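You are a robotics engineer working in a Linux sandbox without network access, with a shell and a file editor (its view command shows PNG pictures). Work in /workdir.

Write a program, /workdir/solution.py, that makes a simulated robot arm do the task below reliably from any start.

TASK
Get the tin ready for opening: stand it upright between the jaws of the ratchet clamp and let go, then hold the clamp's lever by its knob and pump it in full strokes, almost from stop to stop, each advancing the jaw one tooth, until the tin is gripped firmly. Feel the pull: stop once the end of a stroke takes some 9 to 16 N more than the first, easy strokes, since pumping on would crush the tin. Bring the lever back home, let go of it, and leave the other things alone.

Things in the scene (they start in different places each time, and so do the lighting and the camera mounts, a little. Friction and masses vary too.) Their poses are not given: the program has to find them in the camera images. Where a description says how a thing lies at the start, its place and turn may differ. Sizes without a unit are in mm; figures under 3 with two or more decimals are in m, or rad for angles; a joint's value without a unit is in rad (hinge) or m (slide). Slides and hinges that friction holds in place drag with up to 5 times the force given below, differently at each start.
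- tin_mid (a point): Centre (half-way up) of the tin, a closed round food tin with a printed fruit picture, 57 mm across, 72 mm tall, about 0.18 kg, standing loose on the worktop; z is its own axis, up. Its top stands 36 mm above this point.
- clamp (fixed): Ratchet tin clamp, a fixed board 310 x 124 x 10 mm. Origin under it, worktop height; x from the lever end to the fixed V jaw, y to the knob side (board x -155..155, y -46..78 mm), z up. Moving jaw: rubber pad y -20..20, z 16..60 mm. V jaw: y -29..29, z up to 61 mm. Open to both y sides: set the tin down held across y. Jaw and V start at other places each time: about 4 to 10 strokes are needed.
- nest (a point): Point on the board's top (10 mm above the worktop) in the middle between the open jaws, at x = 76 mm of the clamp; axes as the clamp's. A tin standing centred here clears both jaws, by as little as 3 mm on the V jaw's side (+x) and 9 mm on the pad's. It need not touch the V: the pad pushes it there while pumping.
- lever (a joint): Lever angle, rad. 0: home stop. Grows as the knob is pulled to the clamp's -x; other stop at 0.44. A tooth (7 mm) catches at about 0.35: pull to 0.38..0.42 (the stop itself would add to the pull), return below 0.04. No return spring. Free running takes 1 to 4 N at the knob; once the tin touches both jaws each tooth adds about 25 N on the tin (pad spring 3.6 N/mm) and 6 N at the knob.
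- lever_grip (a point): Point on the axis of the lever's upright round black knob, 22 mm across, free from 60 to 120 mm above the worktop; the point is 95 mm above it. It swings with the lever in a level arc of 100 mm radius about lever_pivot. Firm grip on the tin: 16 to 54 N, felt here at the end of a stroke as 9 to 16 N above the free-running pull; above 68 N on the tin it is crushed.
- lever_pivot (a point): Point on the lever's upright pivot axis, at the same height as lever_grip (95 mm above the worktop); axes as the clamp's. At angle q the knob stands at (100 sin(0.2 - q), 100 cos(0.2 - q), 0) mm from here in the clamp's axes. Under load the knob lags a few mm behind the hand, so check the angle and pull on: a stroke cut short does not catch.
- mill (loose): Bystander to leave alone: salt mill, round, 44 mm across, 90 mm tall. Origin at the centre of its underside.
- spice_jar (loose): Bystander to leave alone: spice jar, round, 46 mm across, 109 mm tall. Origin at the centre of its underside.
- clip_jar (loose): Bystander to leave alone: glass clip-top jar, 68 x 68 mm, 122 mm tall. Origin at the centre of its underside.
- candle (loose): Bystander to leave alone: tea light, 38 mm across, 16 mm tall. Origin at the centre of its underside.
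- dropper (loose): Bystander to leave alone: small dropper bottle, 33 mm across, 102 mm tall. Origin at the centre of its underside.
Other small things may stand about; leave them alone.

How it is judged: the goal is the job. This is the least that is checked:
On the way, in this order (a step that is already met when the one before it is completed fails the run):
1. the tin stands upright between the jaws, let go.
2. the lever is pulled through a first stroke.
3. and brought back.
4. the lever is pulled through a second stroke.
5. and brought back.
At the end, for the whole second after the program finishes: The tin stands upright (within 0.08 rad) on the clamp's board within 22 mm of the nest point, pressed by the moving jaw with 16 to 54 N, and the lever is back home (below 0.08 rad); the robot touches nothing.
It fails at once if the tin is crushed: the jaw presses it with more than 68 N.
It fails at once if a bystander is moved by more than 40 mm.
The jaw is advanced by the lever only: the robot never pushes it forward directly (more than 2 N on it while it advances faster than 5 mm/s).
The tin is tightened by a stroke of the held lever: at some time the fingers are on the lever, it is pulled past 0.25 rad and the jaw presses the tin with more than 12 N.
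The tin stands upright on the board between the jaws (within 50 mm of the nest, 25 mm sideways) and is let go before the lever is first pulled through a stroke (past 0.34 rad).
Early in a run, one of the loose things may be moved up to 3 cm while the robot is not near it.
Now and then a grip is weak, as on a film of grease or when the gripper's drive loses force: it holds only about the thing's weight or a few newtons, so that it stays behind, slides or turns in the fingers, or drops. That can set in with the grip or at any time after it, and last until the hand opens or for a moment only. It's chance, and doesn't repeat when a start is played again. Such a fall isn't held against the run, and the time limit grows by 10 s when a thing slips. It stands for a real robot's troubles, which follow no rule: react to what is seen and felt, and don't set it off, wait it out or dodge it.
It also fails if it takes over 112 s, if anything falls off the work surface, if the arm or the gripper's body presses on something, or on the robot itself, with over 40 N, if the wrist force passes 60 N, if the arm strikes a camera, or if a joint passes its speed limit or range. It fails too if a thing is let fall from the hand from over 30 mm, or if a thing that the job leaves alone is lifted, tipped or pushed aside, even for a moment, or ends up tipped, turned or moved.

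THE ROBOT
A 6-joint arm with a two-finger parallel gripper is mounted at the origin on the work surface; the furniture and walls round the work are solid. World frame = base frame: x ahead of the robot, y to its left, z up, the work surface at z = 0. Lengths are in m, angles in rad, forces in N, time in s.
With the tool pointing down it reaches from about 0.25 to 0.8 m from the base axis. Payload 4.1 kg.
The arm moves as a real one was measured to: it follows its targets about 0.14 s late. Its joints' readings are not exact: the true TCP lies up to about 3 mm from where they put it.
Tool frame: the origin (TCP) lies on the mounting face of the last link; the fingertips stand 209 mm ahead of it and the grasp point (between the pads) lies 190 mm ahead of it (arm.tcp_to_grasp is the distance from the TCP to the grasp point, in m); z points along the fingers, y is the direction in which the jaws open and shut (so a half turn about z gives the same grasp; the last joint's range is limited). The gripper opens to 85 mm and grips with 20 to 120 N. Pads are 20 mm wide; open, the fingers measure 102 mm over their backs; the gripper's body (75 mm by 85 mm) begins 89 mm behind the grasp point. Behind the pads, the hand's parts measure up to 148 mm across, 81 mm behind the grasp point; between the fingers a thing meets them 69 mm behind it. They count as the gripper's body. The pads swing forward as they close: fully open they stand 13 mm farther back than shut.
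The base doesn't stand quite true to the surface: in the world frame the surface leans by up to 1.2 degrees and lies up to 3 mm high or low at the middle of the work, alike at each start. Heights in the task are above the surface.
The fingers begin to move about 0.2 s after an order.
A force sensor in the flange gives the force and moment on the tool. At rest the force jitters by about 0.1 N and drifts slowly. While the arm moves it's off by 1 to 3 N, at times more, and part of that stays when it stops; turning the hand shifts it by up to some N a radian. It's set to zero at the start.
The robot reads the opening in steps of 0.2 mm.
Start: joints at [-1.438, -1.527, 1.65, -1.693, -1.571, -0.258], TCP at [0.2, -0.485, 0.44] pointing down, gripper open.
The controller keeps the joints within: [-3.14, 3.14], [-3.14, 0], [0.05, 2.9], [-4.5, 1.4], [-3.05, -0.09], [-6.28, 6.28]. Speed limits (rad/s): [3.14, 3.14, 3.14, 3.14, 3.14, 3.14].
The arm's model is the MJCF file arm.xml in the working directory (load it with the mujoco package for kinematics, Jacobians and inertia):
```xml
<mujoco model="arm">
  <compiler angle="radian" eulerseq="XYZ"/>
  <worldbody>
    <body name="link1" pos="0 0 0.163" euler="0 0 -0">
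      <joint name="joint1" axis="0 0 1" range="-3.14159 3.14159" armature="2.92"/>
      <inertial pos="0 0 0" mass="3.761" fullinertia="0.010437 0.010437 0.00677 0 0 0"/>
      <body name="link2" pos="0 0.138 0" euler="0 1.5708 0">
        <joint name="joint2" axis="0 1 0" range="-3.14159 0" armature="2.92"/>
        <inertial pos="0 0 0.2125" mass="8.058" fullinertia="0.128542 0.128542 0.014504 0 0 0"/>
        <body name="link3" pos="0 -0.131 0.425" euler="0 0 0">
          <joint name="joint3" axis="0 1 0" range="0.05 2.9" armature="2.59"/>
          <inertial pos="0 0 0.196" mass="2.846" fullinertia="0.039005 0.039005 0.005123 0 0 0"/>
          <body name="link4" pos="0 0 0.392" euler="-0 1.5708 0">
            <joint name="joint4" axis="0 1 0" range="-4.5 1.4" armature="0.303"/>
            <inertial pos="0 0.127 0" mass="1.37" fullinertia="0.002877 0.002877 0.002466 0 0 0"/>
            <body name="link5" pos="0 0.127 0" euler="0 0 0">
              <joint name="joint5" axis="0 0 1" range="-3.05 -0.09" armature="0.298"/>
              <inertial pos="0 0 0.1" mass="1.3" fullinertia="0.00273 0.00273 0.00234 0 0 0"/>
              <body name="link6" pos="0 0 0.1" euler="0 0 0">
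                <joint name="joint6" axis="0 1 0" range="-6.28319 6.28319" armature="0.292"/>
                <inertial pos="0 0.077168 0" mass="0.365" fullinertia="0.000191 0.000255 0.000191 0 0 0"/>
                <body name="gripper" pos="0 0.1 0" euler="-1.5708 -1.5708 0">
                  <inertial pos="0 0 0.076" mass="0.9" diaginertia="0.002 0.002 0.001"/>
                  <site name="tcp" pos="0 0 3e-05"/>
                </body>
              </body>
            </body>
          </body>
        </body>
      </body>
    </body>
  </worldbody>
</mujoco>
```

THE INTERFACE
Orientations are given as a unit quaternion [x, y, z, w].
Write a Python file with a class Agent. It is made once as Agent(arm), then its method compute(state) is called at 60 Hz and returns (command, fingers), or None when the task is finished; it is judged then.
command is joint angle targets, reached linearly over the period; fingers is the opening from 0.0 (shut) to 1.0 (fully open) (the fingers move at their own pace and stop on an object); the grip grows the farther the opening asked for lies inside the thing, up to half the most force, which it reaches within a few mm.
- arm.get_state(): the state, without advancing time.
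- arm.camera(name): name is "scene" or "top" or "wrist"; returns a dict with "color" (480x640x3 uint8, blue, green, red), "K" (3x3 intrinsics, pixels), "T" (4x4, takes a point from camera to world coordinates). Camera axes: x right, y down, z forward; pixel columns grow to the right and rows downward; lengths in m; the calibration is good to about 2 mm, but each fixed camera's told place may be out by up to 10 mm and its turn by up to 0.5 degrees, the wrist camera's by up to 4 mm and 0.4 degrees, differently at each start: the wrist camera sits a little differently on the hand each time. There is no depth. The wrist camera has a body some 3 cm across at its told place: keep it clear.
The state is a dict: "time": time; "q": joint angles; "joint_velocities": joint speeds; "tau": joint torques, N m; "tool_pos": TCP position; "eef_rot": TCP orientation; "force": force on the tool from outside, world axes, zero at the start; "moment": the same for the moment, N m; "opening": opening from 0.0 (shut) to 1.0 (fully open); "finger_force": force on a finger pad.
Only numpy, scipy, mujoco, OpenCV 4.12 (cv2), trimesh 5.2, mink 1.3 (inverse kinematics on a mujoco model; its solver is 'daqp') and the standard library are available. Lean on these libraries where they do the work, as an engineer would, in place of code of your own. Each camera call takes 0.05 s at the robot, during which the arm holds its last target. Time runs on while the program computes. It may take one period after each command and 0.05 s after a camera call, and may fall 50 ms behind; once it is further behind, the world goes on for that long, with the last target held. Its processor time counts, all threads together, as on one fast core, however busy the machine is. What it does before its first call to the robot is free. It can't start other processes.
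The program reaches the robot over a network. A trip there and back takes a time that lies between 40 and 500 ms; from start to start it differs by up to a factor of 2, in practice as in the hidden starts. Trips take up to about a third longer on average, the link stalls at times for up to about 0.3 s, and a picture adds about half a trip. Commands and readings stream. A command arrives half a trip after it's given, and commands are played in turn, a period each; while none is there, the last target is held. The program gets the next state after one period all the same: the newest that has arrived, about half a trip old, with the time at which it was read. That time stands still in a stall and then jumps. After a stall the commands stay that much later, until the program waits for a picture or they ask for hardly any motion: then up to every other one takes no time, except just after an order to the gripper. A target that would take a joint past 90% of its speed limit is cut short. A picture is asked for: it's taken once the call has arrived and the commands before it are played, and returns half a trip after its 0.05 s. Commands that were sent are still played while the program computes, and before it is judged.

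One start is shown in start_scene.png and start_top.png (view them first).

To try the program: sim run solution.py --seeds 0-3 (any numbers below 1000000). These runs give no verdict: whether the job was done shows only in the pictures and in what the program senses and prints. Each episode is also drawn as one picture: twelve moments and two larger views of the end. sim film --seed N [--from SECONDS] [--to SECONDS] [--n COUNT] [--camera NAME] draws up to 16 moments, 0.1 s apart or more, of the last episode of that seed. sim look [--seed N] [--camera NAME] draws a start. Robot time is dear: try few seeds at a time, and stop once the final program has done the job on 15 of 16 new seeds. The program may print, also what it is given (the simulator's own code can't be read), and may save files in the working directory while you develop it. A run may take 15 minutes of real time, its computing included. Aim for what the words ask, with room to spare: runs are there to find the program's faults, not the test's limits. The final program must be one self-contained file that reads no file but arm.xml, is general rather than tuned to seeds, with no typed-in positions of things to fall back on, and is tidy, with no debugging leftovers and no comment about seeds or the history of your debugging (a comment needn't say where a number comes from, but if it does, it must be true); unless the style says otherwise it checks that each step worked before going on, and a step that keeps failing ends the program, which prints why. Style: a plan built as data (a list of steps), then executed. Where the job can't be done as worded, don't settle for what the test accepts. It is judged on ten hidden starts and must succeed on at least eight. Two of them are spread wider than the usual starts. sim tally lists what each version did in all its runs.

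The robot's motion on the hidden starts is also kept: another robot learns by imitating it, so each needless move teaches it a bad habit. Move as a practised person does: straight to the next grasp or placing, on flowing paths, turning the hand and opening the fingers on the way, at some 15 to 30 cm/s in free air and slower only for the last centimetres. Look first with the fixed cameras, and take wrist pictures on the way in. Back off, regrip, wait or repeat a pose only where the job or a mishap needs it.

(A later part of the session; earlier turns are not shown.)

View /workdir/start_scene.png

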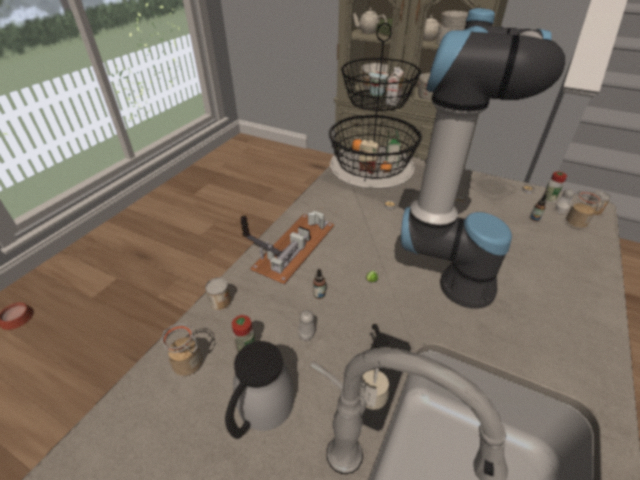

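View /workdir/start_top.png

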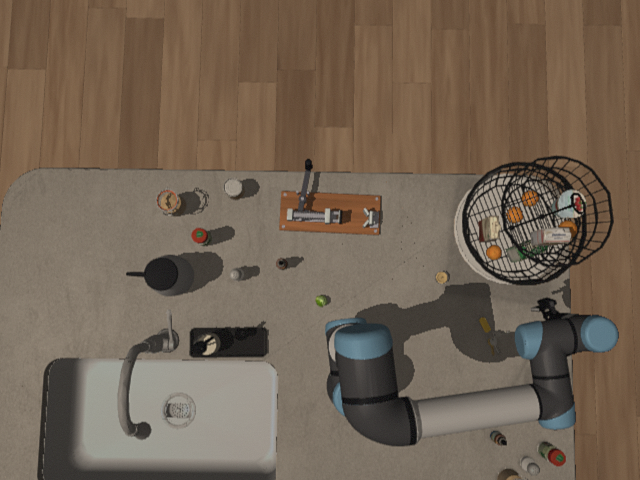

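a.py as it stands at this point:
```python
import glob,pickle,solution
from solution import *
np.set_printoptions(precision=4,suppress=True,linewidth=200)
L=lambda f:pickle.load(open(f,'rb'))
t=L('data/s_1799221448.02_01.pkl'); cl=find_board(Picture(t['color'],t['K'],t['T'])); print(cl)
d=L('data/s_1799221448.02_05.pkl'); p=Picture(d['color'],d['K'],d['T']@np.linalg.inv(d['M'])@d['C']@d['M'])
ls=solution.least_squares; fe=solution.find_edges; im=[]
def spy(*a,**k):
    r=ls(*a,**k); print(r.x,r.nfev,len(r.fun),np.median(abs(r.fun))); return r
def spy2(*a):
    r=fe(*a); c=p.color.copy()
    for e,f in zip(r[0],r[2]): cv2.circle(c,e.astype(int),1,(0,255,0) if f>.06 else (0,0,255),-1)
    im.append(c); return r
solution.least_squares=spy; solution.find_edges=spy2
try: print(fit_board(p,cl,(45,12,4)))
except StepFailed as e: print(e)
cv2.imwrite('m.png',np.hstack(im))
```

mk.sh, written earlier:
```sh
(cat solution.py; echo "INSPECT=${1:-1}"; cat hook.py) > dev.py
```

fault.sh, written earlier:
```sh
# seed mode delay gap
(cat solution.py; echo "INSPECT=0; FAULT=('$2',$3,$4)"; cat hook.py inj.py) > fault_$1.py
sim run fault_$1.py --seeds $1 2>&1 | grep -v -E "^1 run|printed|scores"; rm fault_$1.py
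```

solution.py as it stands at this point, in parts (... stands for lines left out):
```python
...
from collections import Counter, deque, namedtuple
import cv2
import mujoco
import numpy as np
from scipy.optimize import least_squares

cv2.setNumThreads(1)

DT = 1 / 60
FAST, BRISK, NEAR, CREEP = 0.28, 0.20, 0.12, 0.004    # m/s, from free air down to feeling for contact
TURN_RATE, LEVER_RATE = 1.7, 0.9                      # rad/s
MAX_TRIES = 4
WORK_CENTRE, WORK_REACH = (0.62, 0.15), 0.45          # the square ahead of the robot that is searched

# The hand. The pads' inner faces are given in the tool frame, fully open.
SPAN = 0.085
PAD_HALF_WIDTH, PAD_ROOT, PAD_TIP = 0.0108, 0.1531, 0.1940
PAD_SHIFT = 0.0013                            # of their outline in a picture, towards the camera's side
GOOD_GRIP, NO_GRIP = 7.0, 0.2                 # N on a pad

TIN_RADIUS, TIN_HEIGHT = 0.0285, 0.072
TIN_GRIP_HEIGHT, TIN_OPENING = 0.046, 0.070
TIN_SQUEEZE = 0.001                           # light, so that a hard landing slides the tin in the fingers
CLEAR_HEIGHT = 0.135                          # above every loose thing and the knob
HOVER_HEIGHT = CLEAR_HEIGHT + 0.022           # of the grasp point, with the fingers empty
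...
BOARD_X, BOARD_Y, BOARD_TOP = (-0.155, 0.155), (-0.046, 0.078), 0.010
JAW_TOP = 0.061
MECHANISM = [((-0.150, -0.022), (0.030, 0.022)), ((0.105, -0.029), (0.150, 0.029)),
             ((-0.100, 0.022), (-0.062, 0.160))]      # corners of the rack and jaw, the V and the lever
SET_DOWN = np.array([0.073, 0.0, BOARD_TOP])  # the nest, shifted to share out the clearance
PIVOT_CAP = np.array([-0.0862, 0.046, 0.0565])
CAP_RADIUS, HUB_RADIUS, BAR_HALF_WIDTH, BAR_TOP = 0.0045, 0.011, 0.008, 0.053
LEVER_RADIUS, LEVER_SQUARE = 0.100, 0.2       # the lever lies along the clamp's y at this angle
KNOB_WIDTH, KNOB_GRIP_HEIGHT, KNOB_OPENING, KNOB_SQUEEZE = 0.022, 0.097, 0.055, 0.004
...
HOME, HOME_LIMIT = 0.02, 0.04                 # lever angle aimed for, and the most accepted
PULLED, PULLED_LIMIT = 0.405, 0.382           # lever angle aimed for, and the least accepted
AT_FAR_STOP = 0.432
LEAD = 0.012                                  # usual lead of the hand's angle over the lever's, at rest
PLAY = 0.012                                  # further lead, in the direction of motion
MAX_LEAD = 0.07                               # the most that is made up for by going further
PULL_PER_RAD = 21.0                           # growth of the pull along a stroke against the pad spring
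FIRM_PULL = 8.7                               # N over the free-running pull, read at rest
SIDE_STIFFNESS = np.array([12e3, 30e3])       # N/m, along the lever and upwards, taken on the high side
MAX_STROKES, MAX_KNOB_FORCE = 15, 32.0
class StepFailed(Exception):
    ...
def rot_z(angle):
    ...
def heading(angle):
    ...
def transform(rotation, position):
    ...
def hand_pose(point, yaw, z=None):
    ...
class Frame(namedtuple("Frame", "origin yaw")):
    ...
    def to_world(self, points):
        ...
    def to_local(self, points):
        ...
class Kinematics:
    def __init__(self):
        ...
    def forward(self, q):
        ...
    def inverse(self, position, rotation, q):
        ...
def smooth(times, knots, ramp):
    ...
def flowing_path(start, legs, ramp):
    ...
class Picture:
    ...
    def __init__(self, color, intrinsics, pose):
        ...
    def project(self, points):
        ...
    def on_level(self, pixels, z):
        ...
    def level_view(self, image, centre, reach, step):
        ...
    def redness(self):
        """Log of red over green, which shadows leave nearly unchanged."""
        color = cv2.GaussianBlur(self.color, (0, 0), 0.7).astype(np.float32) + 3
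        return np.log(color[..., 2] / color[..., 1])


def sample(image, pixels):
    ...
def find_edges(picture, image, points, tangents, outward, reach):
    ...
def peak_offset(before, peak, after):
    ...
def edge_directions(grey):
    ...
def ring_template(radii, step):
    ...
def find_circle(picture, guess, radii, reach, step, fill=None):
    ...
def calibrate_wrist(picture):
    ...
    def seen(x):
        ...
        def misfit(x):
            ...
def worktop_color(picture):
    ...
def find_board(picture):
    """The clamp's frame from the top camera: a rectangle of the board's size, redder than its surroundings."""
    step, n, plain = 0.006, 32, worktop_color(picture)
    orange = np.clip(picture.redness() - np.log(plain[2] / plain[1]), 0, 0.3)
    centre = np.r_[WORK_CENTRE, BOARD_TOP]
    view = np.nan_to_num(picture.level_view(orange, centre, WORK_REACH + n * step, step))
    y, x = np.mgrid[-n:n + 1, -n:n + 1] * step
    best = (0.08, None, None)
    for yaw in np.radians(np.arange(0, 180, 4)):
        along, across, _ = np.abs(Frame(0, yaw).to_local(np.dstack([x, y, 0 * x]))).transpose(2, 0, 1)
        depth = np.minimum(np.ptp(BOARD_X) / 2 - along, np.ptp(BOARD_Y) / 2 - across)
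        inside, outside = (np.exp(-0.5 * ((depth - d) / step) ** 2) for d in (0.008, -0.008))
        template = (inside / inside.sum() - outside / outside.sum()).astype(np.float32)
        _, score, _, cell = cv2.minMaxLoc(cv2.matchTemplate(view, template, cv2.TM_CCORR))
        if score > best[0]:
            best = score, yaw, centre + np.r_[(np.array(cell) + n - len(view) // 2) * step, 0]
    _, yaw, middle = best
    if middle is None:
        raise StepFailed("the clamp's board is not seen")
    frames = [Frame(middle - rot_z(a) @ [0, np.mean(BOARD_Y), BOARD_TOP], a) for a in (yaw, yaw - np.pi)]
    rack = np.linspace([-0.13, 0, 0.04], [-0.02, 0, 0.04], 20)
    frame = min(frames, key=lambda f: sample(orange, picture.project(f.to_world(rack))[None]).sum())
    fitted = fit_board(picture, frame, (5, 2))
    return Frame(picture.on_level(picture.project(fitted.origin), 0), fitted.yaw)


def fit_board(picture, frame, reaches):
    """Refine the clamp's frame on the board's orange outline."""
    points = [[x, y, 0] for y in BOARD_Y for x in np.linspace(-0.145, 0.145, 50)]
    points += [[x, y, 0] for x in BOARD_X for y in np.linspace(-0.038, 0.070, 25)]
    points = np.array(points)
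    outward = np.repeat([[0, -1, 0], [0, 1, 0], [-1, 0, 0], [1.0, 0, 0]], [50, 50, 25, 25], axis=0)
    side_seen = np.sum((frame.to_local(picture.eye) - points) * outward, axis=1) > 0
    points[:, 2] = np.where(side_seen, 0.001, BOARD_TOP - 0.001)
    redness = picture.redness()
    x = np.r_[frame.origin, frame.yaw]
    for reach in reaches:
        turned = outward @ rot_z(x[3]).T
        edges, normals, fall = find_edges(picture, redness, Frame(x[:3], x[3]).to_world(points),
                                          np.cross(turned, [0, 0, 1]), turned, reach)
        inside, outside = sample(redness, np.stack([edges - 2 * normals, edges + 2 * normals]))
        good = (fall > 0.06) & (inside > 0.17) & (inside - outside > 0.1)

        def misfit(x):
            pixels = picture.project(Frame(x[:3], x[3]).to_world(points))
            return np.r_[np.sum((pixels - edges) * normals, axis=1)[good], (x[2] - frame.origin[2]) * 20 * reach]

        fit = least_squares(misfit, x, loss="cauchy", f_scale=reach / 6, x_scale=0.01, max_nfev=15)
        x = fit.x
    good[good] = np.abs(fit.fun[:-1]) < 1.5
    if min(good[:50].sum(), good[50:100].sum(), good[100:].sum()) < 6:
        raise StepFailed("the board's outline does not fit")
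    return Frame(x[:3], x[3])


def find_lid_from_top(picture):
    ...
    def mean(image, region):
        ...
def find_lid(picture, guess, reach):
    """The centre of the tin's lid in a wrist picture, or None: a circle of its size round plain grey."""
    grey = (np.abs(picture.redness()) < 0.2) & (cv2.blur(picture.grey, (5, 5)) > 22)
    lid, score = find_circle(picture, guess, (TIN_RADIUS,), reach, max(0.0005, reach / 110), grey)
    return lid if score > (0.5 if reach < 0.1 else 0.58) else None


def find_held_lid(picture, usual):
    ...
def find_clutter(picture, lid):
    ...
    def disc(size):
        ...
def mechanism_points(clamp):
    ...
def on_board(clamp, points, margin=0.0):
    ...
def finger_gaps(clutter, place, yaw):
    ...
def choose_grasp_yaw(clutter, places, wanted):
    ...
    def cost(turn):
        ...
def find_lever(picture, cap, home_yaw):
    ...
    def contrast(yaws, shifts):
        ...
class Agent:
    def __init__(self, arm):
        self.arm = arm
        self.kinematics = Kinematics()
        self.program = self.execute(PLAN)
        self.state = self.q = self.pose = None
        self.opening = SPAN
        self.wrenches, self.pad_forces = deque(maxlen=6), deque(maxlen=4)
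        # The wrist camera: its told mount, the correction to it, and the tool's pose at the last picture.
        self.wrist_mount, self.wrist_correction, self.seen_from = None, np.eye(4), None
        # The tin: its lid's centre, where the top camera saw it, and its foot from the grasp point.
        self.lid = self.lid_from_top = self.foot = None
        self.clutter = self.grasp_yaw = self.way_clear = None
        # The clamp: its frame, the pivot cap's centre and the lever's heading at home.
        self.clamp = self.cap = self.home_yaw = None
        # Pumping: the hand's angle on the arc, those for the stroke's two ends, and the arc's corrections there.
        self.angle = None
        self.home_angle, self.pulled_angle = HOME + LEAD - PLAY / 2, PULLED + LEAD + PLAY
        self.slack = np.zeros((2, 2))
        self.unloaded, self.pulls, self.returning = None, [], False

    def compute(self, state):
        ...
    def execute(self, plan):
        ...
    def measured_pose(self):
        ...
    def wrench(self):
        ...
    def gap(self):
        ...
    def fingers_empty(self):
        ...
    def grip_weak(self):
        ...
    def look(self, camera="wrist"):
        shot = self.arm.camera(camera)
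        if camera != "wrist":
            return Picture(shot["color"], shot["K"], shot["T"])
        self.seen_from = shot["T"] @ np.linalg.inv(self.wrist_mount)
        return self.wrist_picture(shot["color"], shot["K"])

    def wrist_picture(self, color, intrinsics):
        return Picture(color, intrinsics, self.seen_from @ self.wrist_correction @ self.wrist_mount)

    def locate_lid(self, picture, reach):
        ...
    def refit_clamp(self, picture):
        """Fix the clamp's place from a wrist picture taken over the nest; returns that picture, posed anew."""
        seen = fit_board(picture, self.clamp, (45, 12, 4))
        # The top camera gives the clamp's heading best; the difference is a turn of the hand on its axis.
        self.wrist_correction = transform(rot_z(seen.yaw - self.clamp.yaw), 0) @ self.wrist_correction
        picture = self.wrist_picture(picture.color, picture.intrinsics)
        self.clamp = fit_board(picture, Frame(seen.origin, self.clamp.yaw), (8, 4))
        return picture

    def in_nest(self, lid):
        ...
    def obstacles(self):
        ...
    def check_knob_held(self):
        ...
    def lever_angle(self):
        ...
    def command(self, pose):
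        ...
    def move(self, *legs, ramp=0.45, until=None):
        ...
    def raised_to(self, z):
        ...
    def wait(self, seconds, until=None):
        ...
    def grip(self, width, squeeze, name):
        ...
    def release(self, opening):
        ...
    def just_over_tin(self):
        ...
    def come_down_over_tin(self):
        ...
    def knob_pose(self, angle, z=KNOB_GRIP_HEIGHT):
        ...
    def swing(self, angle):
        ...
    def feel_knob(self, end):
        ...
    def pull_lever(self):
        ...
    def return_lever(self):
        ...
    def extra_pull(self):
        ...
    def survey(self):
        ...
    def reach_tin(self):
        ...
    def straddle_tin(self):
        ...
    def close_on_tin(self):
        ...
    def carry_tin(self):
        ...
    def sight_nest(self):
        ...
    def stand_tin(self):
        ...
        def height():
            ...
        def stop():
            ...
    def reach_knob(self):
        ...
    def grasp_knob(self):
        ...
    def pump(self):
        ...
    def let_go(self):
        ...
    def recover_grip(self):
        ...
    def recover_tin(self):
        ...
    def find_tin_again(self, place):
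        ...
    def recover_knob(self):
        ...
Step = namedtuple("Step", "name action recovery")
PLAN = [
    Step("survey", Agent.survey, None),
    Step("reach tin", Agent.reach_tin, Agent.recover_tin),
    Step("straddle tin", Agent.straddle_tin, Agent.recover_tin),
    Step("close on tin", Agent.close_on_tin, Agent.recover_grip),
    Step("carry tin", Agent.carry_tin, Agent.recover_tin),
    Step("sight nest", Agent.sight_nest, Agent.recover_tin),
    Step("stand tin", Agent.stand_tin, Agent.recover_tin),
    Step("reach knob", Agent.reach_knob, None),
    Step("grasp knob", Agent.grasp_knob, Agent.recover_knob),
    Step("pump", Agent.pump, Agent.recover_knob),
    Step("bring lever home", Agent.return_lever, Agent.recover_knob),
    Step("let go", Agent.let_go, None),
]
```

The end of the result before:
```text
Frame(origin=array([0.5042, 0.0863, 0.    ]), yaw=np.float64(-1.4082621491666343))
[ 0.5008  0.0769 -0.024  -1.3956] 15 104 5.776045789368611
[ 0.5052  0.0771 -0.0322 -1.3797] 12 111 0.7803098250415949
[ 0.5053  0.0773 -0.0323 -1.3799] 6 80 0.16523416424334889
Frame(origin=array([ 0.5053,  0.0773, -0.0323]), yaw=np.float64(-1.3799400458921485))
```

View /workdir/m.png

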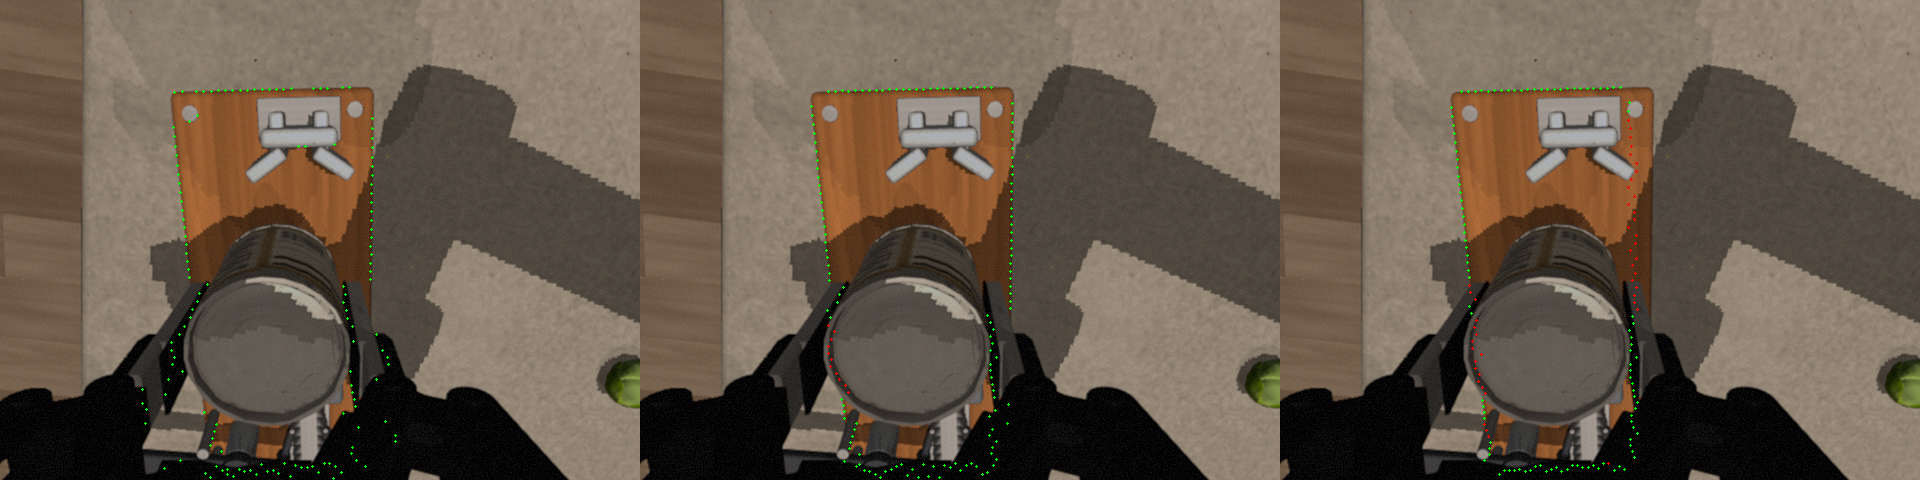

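```bash
cd /workdir; python3 - <<'E'
s=open('solution.py').read()
def rep(a,b):
    global s
    assert a in s,a
    s=s.replace(a,b)
rep('''which shadows leave nearly unchanged."""
        color = cv2.GaussianBlur(self.color, (0, 0), 0.7).astype(np.float32) + 3
        return np.log(color[..., 2] / color[..., 1])''','''which shadows leave nearly unchanged; 0 on black, where it is only noise."""
        color = cv2.GaussianBlur(self.color, (0, 0), 0.7).astype(np.float32) + 3
        return np.log(color[..., 2] / color[..., 1]) * (cv2.blur(color[..., 2], (3, 3)) > BLACK)''')
rep("MAX_TRIES = 4\n","MAX_TRIES = 4\nBLACK = 22                                            # pixel values below this are the hand or the knob\n")
rep('''def fit_board(picture, frame, reaches):
    """Refine the clamp's frame on the board's orange outline."""''','''def fit_board(picture, frame, reaches, play):
    """Refine the clamp's frame on the board's orange outline, its height staying within `play` of zero."""''')
rep('''            return np.r_[np.sum((pixels - edges) * normals, axis=1)[good], (x[2] - frame.origin[2]) * 20 * reach]

        fit = least_squares(misfit, x, loss="cauchy", f_scale=reach / 6, x_scale=0.01, max_nfev=15)
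        x = fit.x
    good[good] = np.abs(fit.fun[:-1]) < 1.5
    if min(good[:50].sum(), good[50:100].sum(), good[100:].sum()) < 6:''','''            return np.sum((pixels - edges) * normals, axis=1)[good]

        if not good.any():
            raise StepFailed("the board's outline is not seen")
        limit = np.array([np.inf, np.inf, play, np.inf])
        fit = least_squares(misfit, x, bounds=(-limit, limit), loss="soft_l1", f_scale=reach / 16,
                            method="dogbox", x_scale=[0.01, 0.01, 0.01, 0.1], max_nfev=25)
        x = fit.x
    good[good] = np.abs(fit.fun) < 1
    if min(good[:50].sum(), good[50:100].sum(), good[100:].sum()) < 10:''')
rep("fit_board(picture, frame, (5, 2))","fit_board(picture, frame, (5, 2), 0.05)")
rep("self.clamp, (45, 12, 4))","self.clamp, (55, 25, 10, 4), 0.010)")
rep("self.clamp.yaw), (8, 4))","self.clamp.yaw), (8, 4), 0.010)")
rep("    x = np.r_[frame.origin, frame.yaw]\n","    x = np.r_[frame.origin[:2], 0, frame.yaw]\n")
rep('''    grey = (np.abs(picture.redness()) < 0.2) & (cv2.blur(picture.grey, (5, 5)) > 22)
''','''    grey = np.where(cv2.blur(picture.grey, (5, 5)) > BLACK, np.abs(picture.redness()) < 0.2, 0.6)   # a finger may hide part
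''')
rep("   # a finger may hide part\n","\n")
rep('''a circle of its size round plain grey."""''','''a circle of its size round plain grey.

    Black counts as partly grey, since a finger may hide some of the lid.
    """''')
open('solution.py','w').write(s)
E
cat > a.py <<'E'
import glob,pickle,time
from solution import *
np.set_printoptions(precision=2,suppress=True,linewidth=200)
L=lambda f:pickle.load(open(f,'rb')); rng=np.random.default_rng(0)
for f in sorted(glob.glob('data/r_*'))[3:]:
    r=L(f)
    if r.get('foot') is None: continue
    M=r['wrist_mount']; log=np.array(r['log']); cl=Frame(*r['clamp'])
    S=[s for s in r['shots'] if s['name']=='wrist' and s['pose'] is not None and .13<s['pose'][2]<.14]
    if not S: continue
    s=S[0]; p=Picture(s['color'],s['K'],s['T']@np.linalg.inv(M)@r['wrist_correction']@M); E=[]; t=time.process_time()
    for i in range(20):
        a=rng.uniform(0,7); g=Frame(cl.origin*[1,1,0]+rng.uniform(.01,.028)*heading(a),cl.yaw+rng.uniform(-.04,.04))
        try: o=fit_board(p,g,(55,25,10,4),.01); E.append(np.r_[o.origin-cl.origin,o.yaw-cl.yaw]*1e3)
        except StepFailed: pass
    tp=r['shots'][0]; c=find_board(Picture(tp['color'],tp['K'],tp['T']))
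    print(f[-11:],len(E),np.abs(E).max(0),round(cl.origin[2]*1e3,1),round((time.process_time()-t)/20,3),'top',(c.origin-cl.origin)*1e3,round((c.yaw-cl.yaw)*1e3,1))
d=L('data/s_1799221495.95_03.pkl'); p=Picture(d['color'],d['K'],d['T']@np.linalg.inv(d['M'])@d['C']@d['M']); print(find_lid(p,np.r_[d['pose'][:2],.072],.06), find_circle(p,np.r_[d['pose'][:2],.072],(.0285,),.06,.00055))
D=[L(f) for f in sorted(glob.glob('data/p_*'))]; T=D[0]['top']['T'].copy(); T[:3,3]=np.mean([d['top']['T'][:3,3] for d in D],0); R=np.load('R.npy'); e=[]
for f,row in zip(sorted(glob.glob('looks/t_*.png')),R):
    c=find_board(Picture(cv2.imread(f),D[0]['top']['K'],T)); e.append(np.r_[c.yaw,c.origin[:2]]-row[4:7])
print(np.abs(e).max(0)*1e3)
E
python3 a.py
```

```text
8189.36.pkl 20 [0.4  0.4  0.97 0.29] -0.6 0.044 top [-13.54   6.82   0.61] -0.2
8201.96.pkl 20 [0.56 0.07 1.63 0.28] 0.3 0.036 top [-2.41 -9.02 -0.32] -0.4
8606.66.pkl 20 [0.29 0.14 1.06 1.47] -0.5 0.036 top [-2.47 -2.26  0.5 ] -0.7
8606.75.pkl 20 [0.24 0.29 0.16 0.75] -0.1 0.038 top [6.26 3.12 0.13] -0.3
8607.79.pkl 19 [0.15 0.31 0.05 0.38] -0.4 0.035 top [-4.46  2.28  0.44] -0.6
8608.16.pkl 20 [0.02 0.12 0.12 0.25] 0.4 0.036 top [ 0.66 -4.08 -0.41] -0.2
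0344.32.pkl 20 [0.1  0.08 0.04 0.71] -0.4 0.046 top [ 8.06 -5.3   0.43] -0.2
0344.37.pkl 20 [0.06 0.45 0.06 0.85] 1.8 0.035 top [-1.84  5.26 -1.82] -0.0
0344.56.pkl 20 [0.55 0.36 1.69 0.41] 2.0 0.035 top [-5.3   5.36 -2.  ] 0.2
0489.47.pkl 20 [0.09 0.01 0.23 0.76] 2.2 0.036 top [-6.35 19.   -2.23] 0.8
0489.75.pkl 19 [0.07 0.45 0.23 0.39] 1.9 0.036 top [-1.78 11.99 -1.86] 0.9
0489.87.pkl 20 [0.43 0.29 1.24 0.71] -0.3 0.034 top [-9.76 -0.15  0.3 ] 0.3
0648.64.pkl 20 [0.58 0.18 1.43 0.78] 0.3 0.034 top [ -4.75 -11.96  -0.34] 0.4
0648.80.pkl 20 [0.05 0.03 0.05 0.32] -0.6 0.036 top [-0.67 -4.68  0.62] 0.3
0785.93.pkl 20 [0.33 0.07 0.97 0.82] -0.2 0.033 top [-10.94  17.95   0.24] 0.4
0963.94.pkl 20 [0.34 0.22 1.41 0.86] -0.7 0.034 top [-10.94  17.75   0.7 ] 0.7
0964.11.pkl 20 [0.44 0.21 1.61 1.57] 1.5 0.035 top [-11.48  -0.07  -1.5 ] 0.1
1448.02.pkl 20 [0.11 0.43 0.09 1.19] 0.5 0.035 top [ 7.03  8.6  -0.48] 0.1
1495.95.pkl 20 [0.41 0.17 1.1  0.55] -0.6 0.034 top [-12.23  -9.18   0.56] 0.5
[0.58 0.29 0.07] (array([0.58, 0.29, 0.07]), np.float32(0.56465))
[1.43 0.65 1.71]
```

```bash
cd /workdir; python3 - <<'E'
s=open('solution.py').read()
a='''bounds=(-limit, limit), loss="soft_l1", f_scale=reach / 16,
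                            method="dogbox", x_scale=[0.01, 0.01, 0.01, 0.1], max_nfev=25)'''
assert a in s
s=s.replace(a,'''bounds=(-limit, limit), loss="soft_l1" if reach > 4 else "cauchy",
                            f_scale=max(reach / 16, 0.5), method="dogbox", x_scale=0.01, max_nfev=25)''')
open('solution.py','w').write(s)
E
sed -i 's/np.abs(E).max(0)/np.abs(E).max(0),np.mean(E,0)[2].round(1)/' a.py; python3 a.py | cut -c1-70
```

```text
8189.36.pkl 20 [0.41 0.4  1.05 0.46] 0.3 -0.6 0.044 top [-13.57   6.71
8201.96.pkl 20 [0.59 0.08 1.71 0.26] 0.0 0.3 0.036 top [-2.37 -9.32 -0
8606.66.pkl 20 [0.44 0.18 1.36 0.41] 0.1 -0.5 0.039 top [-2.43 -2.66  
8606.75.pkl 20 [0.22 0.29 0.16 0.48] 0.1 -0.1 0.038 top [6.14 2.94 0.1
8607.79.pkl 19 [0.13 0.31 0.06 0.26] -0.0 -0.4 0.037 top [-4.62  1.94 
8608.16.pkl 20 [0.07 0.14 0.09 0.52] 0.1 0.4 0.037 top [ 0.71 -4.22 -0
0344.32.pkl 20 [0.1  0.06 0.05 0.8 ] 0.0 -0.4 0.038 top [ 8.03 -5.29  
0344.37.pkl 20 [0.06 0.43 0.04 0.37] 0.0 1.8 0.035 top [-1.81  5.17 -1
0344.56.pkl 20 [0.52 0.33 1.7  0.24] 0.1 2.0 0.037 top [-5.29  5.37 -2
0489.47.pkl 20 [0.04 0.02 0.09 0.52] 0.1 2.2 0.037 top [-6.34 18.98 -2
0489.75.pkl 19 [0.08 0.45 0.18 0.62] -0.1 1.9 0.036 top [-1.79 11.75 -
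0489.87.pkl 20 [0.4  0.28 1.24 0.47] 0.1 -0.3 0.036 top [-9.88 -0.25  
0648.64.pkl 20 [0.55 0.16 1.42 0.56] 0.1 0.3 0.044 top [ -4.74 -11.99 
0648.80.pkl 20 [0.09 0.02 0.12 0.59] 0.1 -0.6 0.039 top [-0.69 -4.68  
0785.93.pkl 20 [0.31 0.09 1.03 1.15] 0.2 -0.2 0.038 top [-10.95  17.87
0963.94.pkl 20 [0.33 0.21 1.47 0.49] 0.6 -0.7 0.046 top [-10.95  17.66
0964.11.pkl 20 [0.41 0.22 1.69 1.1 ] 1.0 1.5 0.045 top [-11.46  -0.08 
1448.02.pkl 20 [0.06 0.41 0.15 0.46] 0.1 0.5 0.038 top [ 7.04  8.52 -0
1495.95.pkl 20 [0.46 0.2  1.2  0.59] 0.3 -0.6 0.038 top [-12.17  -9.42
[0.58 0.29 0.07] (array([0.58, 0.29, 0.07]), np.float32(0.56465))
[1.4  0.91 1.87]
```

```bash
cd /workdir; python3 -m pyflakes solution.py 2>/dev/null; awk 'length>120' solution.py; sim run solution.py --seeds 2000-2007 | grep -v -E "printed|drawn"
```

```text
seed 2000: ran (34.33 s)
  peaks (forces smoothed over 0.04 s; joint_speed as a share of its limit): {'wrist_N': 22.5, 'joint_speed': 0.64}
    The tin is firm after 6 strokes: the last took 9.4 N more.
seed 2001: ran (36.33 s)
  peaks (forces smoothed over 0.04 s; joint_speed as a share of its limit): {'wrist_N': 27.4, 'joint_speed': 0.67}
    The tin is firm after 7 strokes: the last took 10.8 N more.
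seed 2002: ran (31.17 s)
  peaks (forces smoothed over 0.04 s; joint_speed as a share of its limit): {'wrist_N': 13.3, 'joint_speed': 0.6}
    The tin is firm after 6 strokes: the last took 8.8 N more.
seed 2003: ran (31.43 s)
  peaks (forces smoothed over 0.04 s; joint_speed as a share of its limit): {'wrist_N': 15.33, 'joint_speed': 0.63}
    The tin is firm after 5 strokes: the last took 8.9 N more.
seed 2004: ran (36.44 s)
  peaks (forces smoothed over 0.04 s; joint_speed as a share of its limit): {'wrist_N': 17.28, 'joint_speed': 0.64}
    The tin is firm after 8 strokes: the last took 14.1 N more.
seed 2005: ran (37.15 s, 0.05 s of it while the program computed)
  peaks (forces smoothed over 0.04 s; joint_speed as a share of its limit): {'wrist_N': 13.36, 'joint_speed': 0.64}
    The tin is firm after 9 strokes: the last took 12.1 N more.
seed 2006: ran (37.63 s, 0.05 s of it while the program computed)
  peaks (forces smoothed over 0.04 s; joint_speed as a share of its limit): {'wrist_N': 18.09, 'joint_speed': 0.63}
    The tin is firm after 8 strokes: the last took 9.8 N more.
seed 2007: ran (36.65 s, 0.06 s of it while the program computed)
  peaks (forces smoothed over 0.04 s; joint_speed as a share of its limit): {'wrist_N': 13.39, 'joint_speed': 0.65}
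    The tin is firm after 8 strokes: the last took 13.2 N more.
8 run
```

```bash
cd /workdir; sim run solution.py --seeds 2008-2015 | grep -v -E "printed|drawn"; python3 -c "
import cv2,glob,numpy as np
im=[cv2.imread(glob.glob(f'pics/film_*_{s}.png')[0])[675:] for s in range(2000,2016)]
im=[cv2.resize(i[:,600:][110:280,120:460],None,fx=1.45,fy=1.45,interpolation=cv2.INTER_CUBIC) for i in im]
cv2.imwrite('m.png',np.vstack([np.hstack(im[i:i+4]) for i in range(0,16,4)]))"; cp pics/film_*_2009.png m2.png
```

View /workdir/m.png

View /workdir/m2.png

```text
seed 2008: ran (37.33 s, 0.06 s of it while the program computed)
  peaks (forces smoothed over 0.04 s; joint_speed as a share of its limit): {'wrist_N': 25.03, 'joint_speed': 0.64}
    The tin is firm after 8 strokes: the last took 14.3 N more.
seed 2009: ran (34.83 s, 0.06 s of it while the program computed)
  peaks (forces smoothed over 0.04 s; joint_speed as a share of its limit): {'wrist_N': 13.88, 'joint_speed': 0.65}
    The tin is firm after 8 strokes: the last took 9.4 N more.
seed 2010: ran (30.72 s)
  peaks (forces smoothed over 0.04 s; joint_speed as a share of its limit): {'wrist_N': 11.97, 'joint_speed': 0.62}
    The tin is firm after 5 strokes: the last took 12.2 N more.
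seed 2011: ran (32.47 s)
  peaks (forces smoothed over 0.04 s; joint_speed as a share of its limit): {'wrist_N': 14.45, 'joint_speed': 0.64}
    The tin is firm after 6 strokes: the last took 10.1 N more.
seed 2012: ran (29.32 s)
  peaks (forces smoothed over 0.04 s; joint_speed as a share of its limit): {'wrist_N': 14.45, 'joint_speed': 0.66}
    The tin is firm after 5 strokes: the last took 14.3 N more.
seed 2013: ran (32.37 s)
  peaks (forces smoothed over 0.04 s; joint_speed as a share of its limit): {'wrist_N': 16.05, 'joint_speed': 0.64}
    The tin is firm after 6 strokes: the last took 11.9 N more.
seed 2014: ran (31.18 s, 0.07 s of it while the program computed)
  peaks (forces smoothed over 0.04 s; joint_speed as a share of its limit): {'wrist_N': 15.71, 'joint_speed': 0.62}
    The tin is firm after 5 strokes: the last took 10.6 N more.
seed 2015: ran (39.81 s, 0.06 s of it while the program computed)
  peaks (forces smoothed over 0.04 s; joint_speed as a share of its limit): {'wrist_N': 20.71, 'joint_speed': 0.66}
    The tin is firm after 9 strokes: the last took 9.1 N more.
8 run
```

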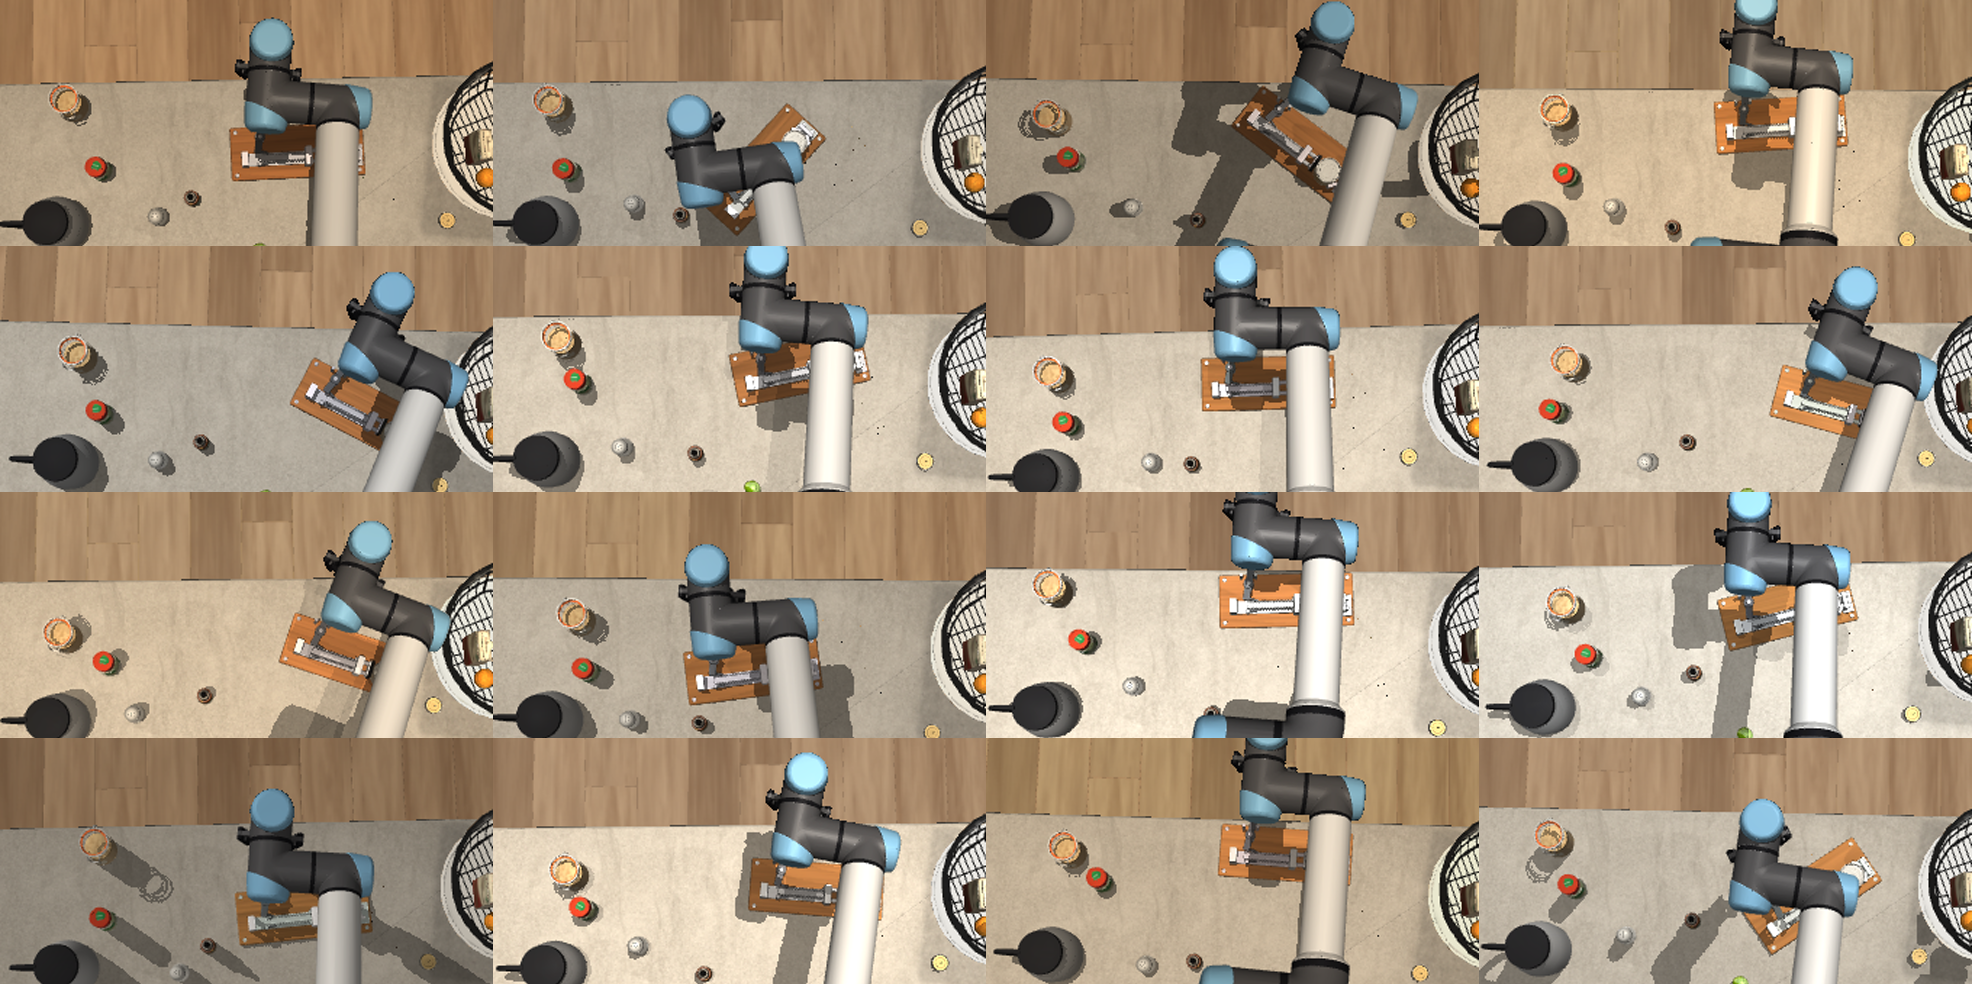

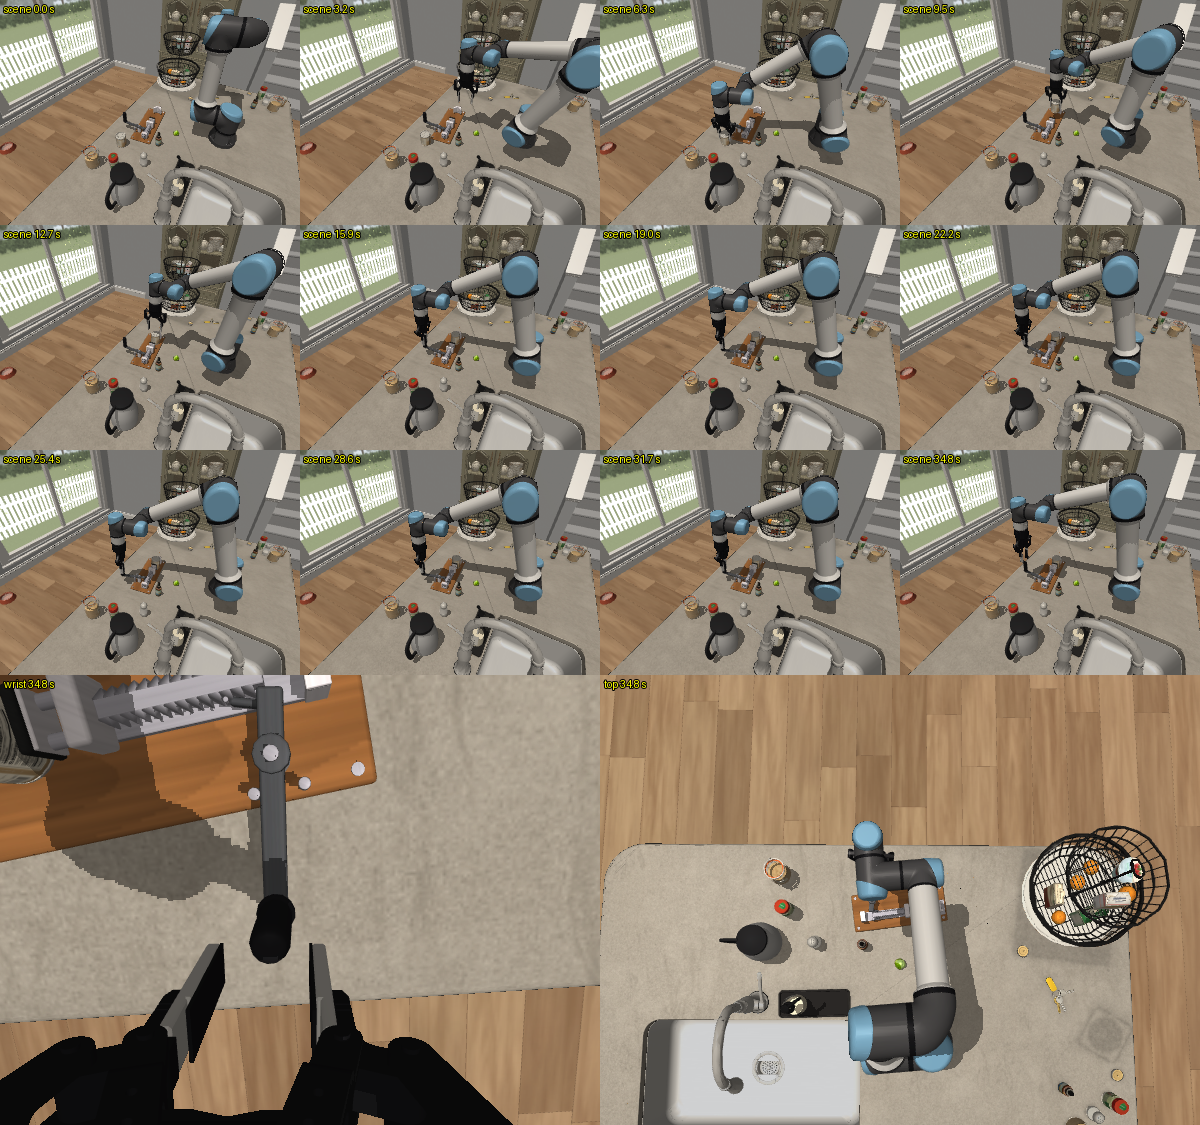

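```bash
cd /workdir; python3 -c "
import cv2,glob,numpy as np
out=[]
for s in range(2000,2016):
    i=cv2.imread(glob.glob(f'pics/film_*_{s}.png')[0]); a=i[0:225,0:300][85:195,65:185]; b=i[450:675,900:1200][85:195,65:185]
    out.append(cv2.resize(np.hstack([a,b]),None,fx=2.05,fy=2.05,interpolation=cv2.INTER_CUBIC))
cv2.imwrite('m.png',np.vstack([np.hstack(out[i:i+4]) for i in range(0,16,4)]))"; mkdir -p dev; mv a.py a2.py cal.py dev.py ex1.py explore.py fault.sh hook.py inj.py jaw.py lib.py mk.sh pl.py probe.py v.py R.npy looks data m2.png dev/; sim tally | tail -25; grep -n -i -E "seed|debug|print" solution.py; wc -l solution.py
```

View /workdir/m.png

```text
versions 1-8: 35 runs
version 9, dev.py: 6 runs, on seeds 125,128,130,132,151,233; peak wrist force 20 N, highest fall 0 mm, largest shift of a thing to be left alone 0 mm
version 10, fault_21.py: 1 runs, on seeds 21; peak wrist force 6 N, highest fall 907 mm, largest shift of a thing to be left alone 0 mm
version 11, fault_22.py: 1 runs, on seeds 22; peak wrist force 7 N, highest fall 56 mm, largest shift of a thing to be left alone 0 mm
version 12, fault_23.py: 1 runs, on seeds 23; peak wrist force 21 N, highest fall 0 mm, largest shift of a thing to be left alone 0 mm
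version 13, fault_20.py: 1 runs, on seeds 20; peak wrist force 21 N, highest fall 1 mm, largest shift of a thing to be left alone 0 mm
version 14, fault_24.py: 1 runs, on seeds 24; peak wrist force 46 N, highest fall 49 mm, largest shift of a thing to be left alone 0 mm
version 15, fault_21.py: 1 runs, on seeds 21; peak wrist force 6 N, highest fall 84 mm, largest shift of a thing to be left alone 11 mm
version 16, fault_25.py: 1 runs, on seeds 25; peak wrist force 8 N, highest fall 23 mm, largest shift of a thing to be left alone 0 mm
version 17, fault_24.py: 1 runs, on seeds 24; peak wrist force 43 N, highest fall 49 mm, largest shift of a thing to be left alone 0 mm
version 18, solution.py: 8 runs, on seeds 1000-1007; peak wrist force 29 N, highest fall 0 mm, largest shift of a thing to be left alone 0 mm
version 19, dev.py: 2 runs, on seeds 1000,1005; peak wrist force 6 N, highest fall 0 mm, largest shift of a thing to be left alone 0 mm
version 20, solution.py as it stands: 16 runs, on seeds 2000-2015; peak wrist force 27 N, highest fall 0 mm, largest shift of a thing to be left alone 0 mm
492:                print(f"'{step.name}' failed: {failure}.")
499:                print(f"Giving up at '{step.name}': {failure}.")
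784:        print(f"The tin is firm after {len(self.pulls)} strokes: the last took {self.extra_pull():.1f} N more.")
849 solution.py
```

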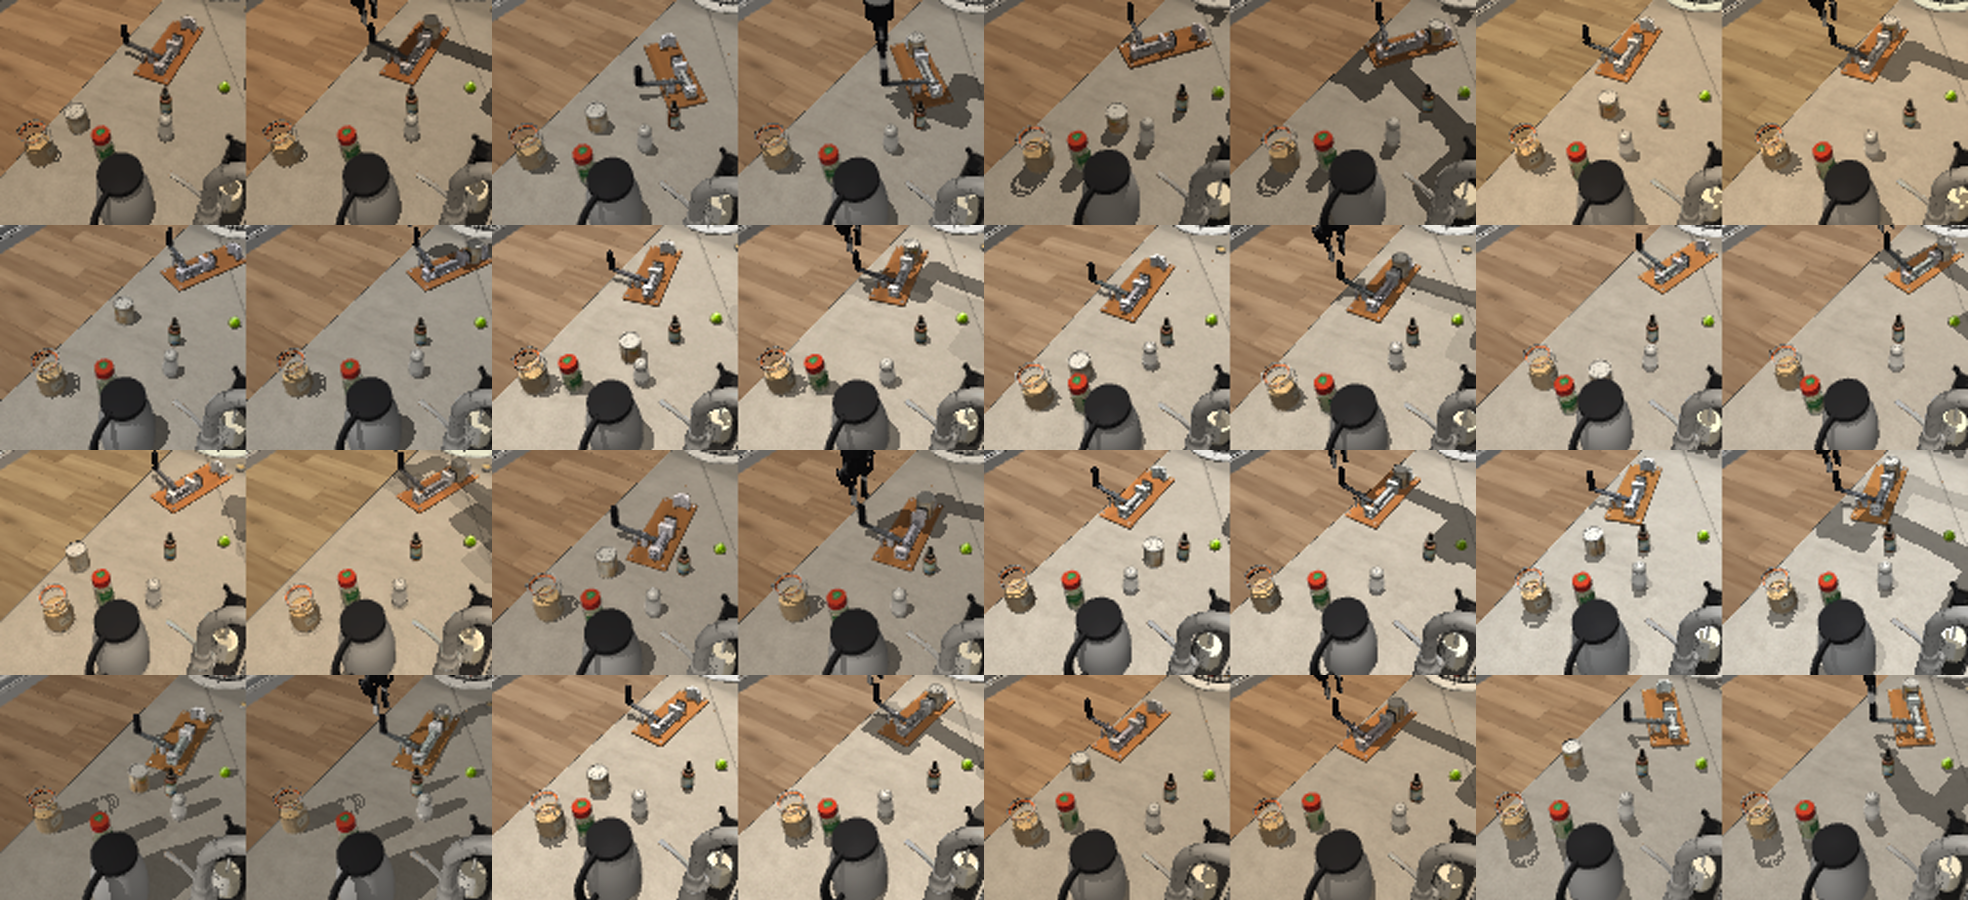

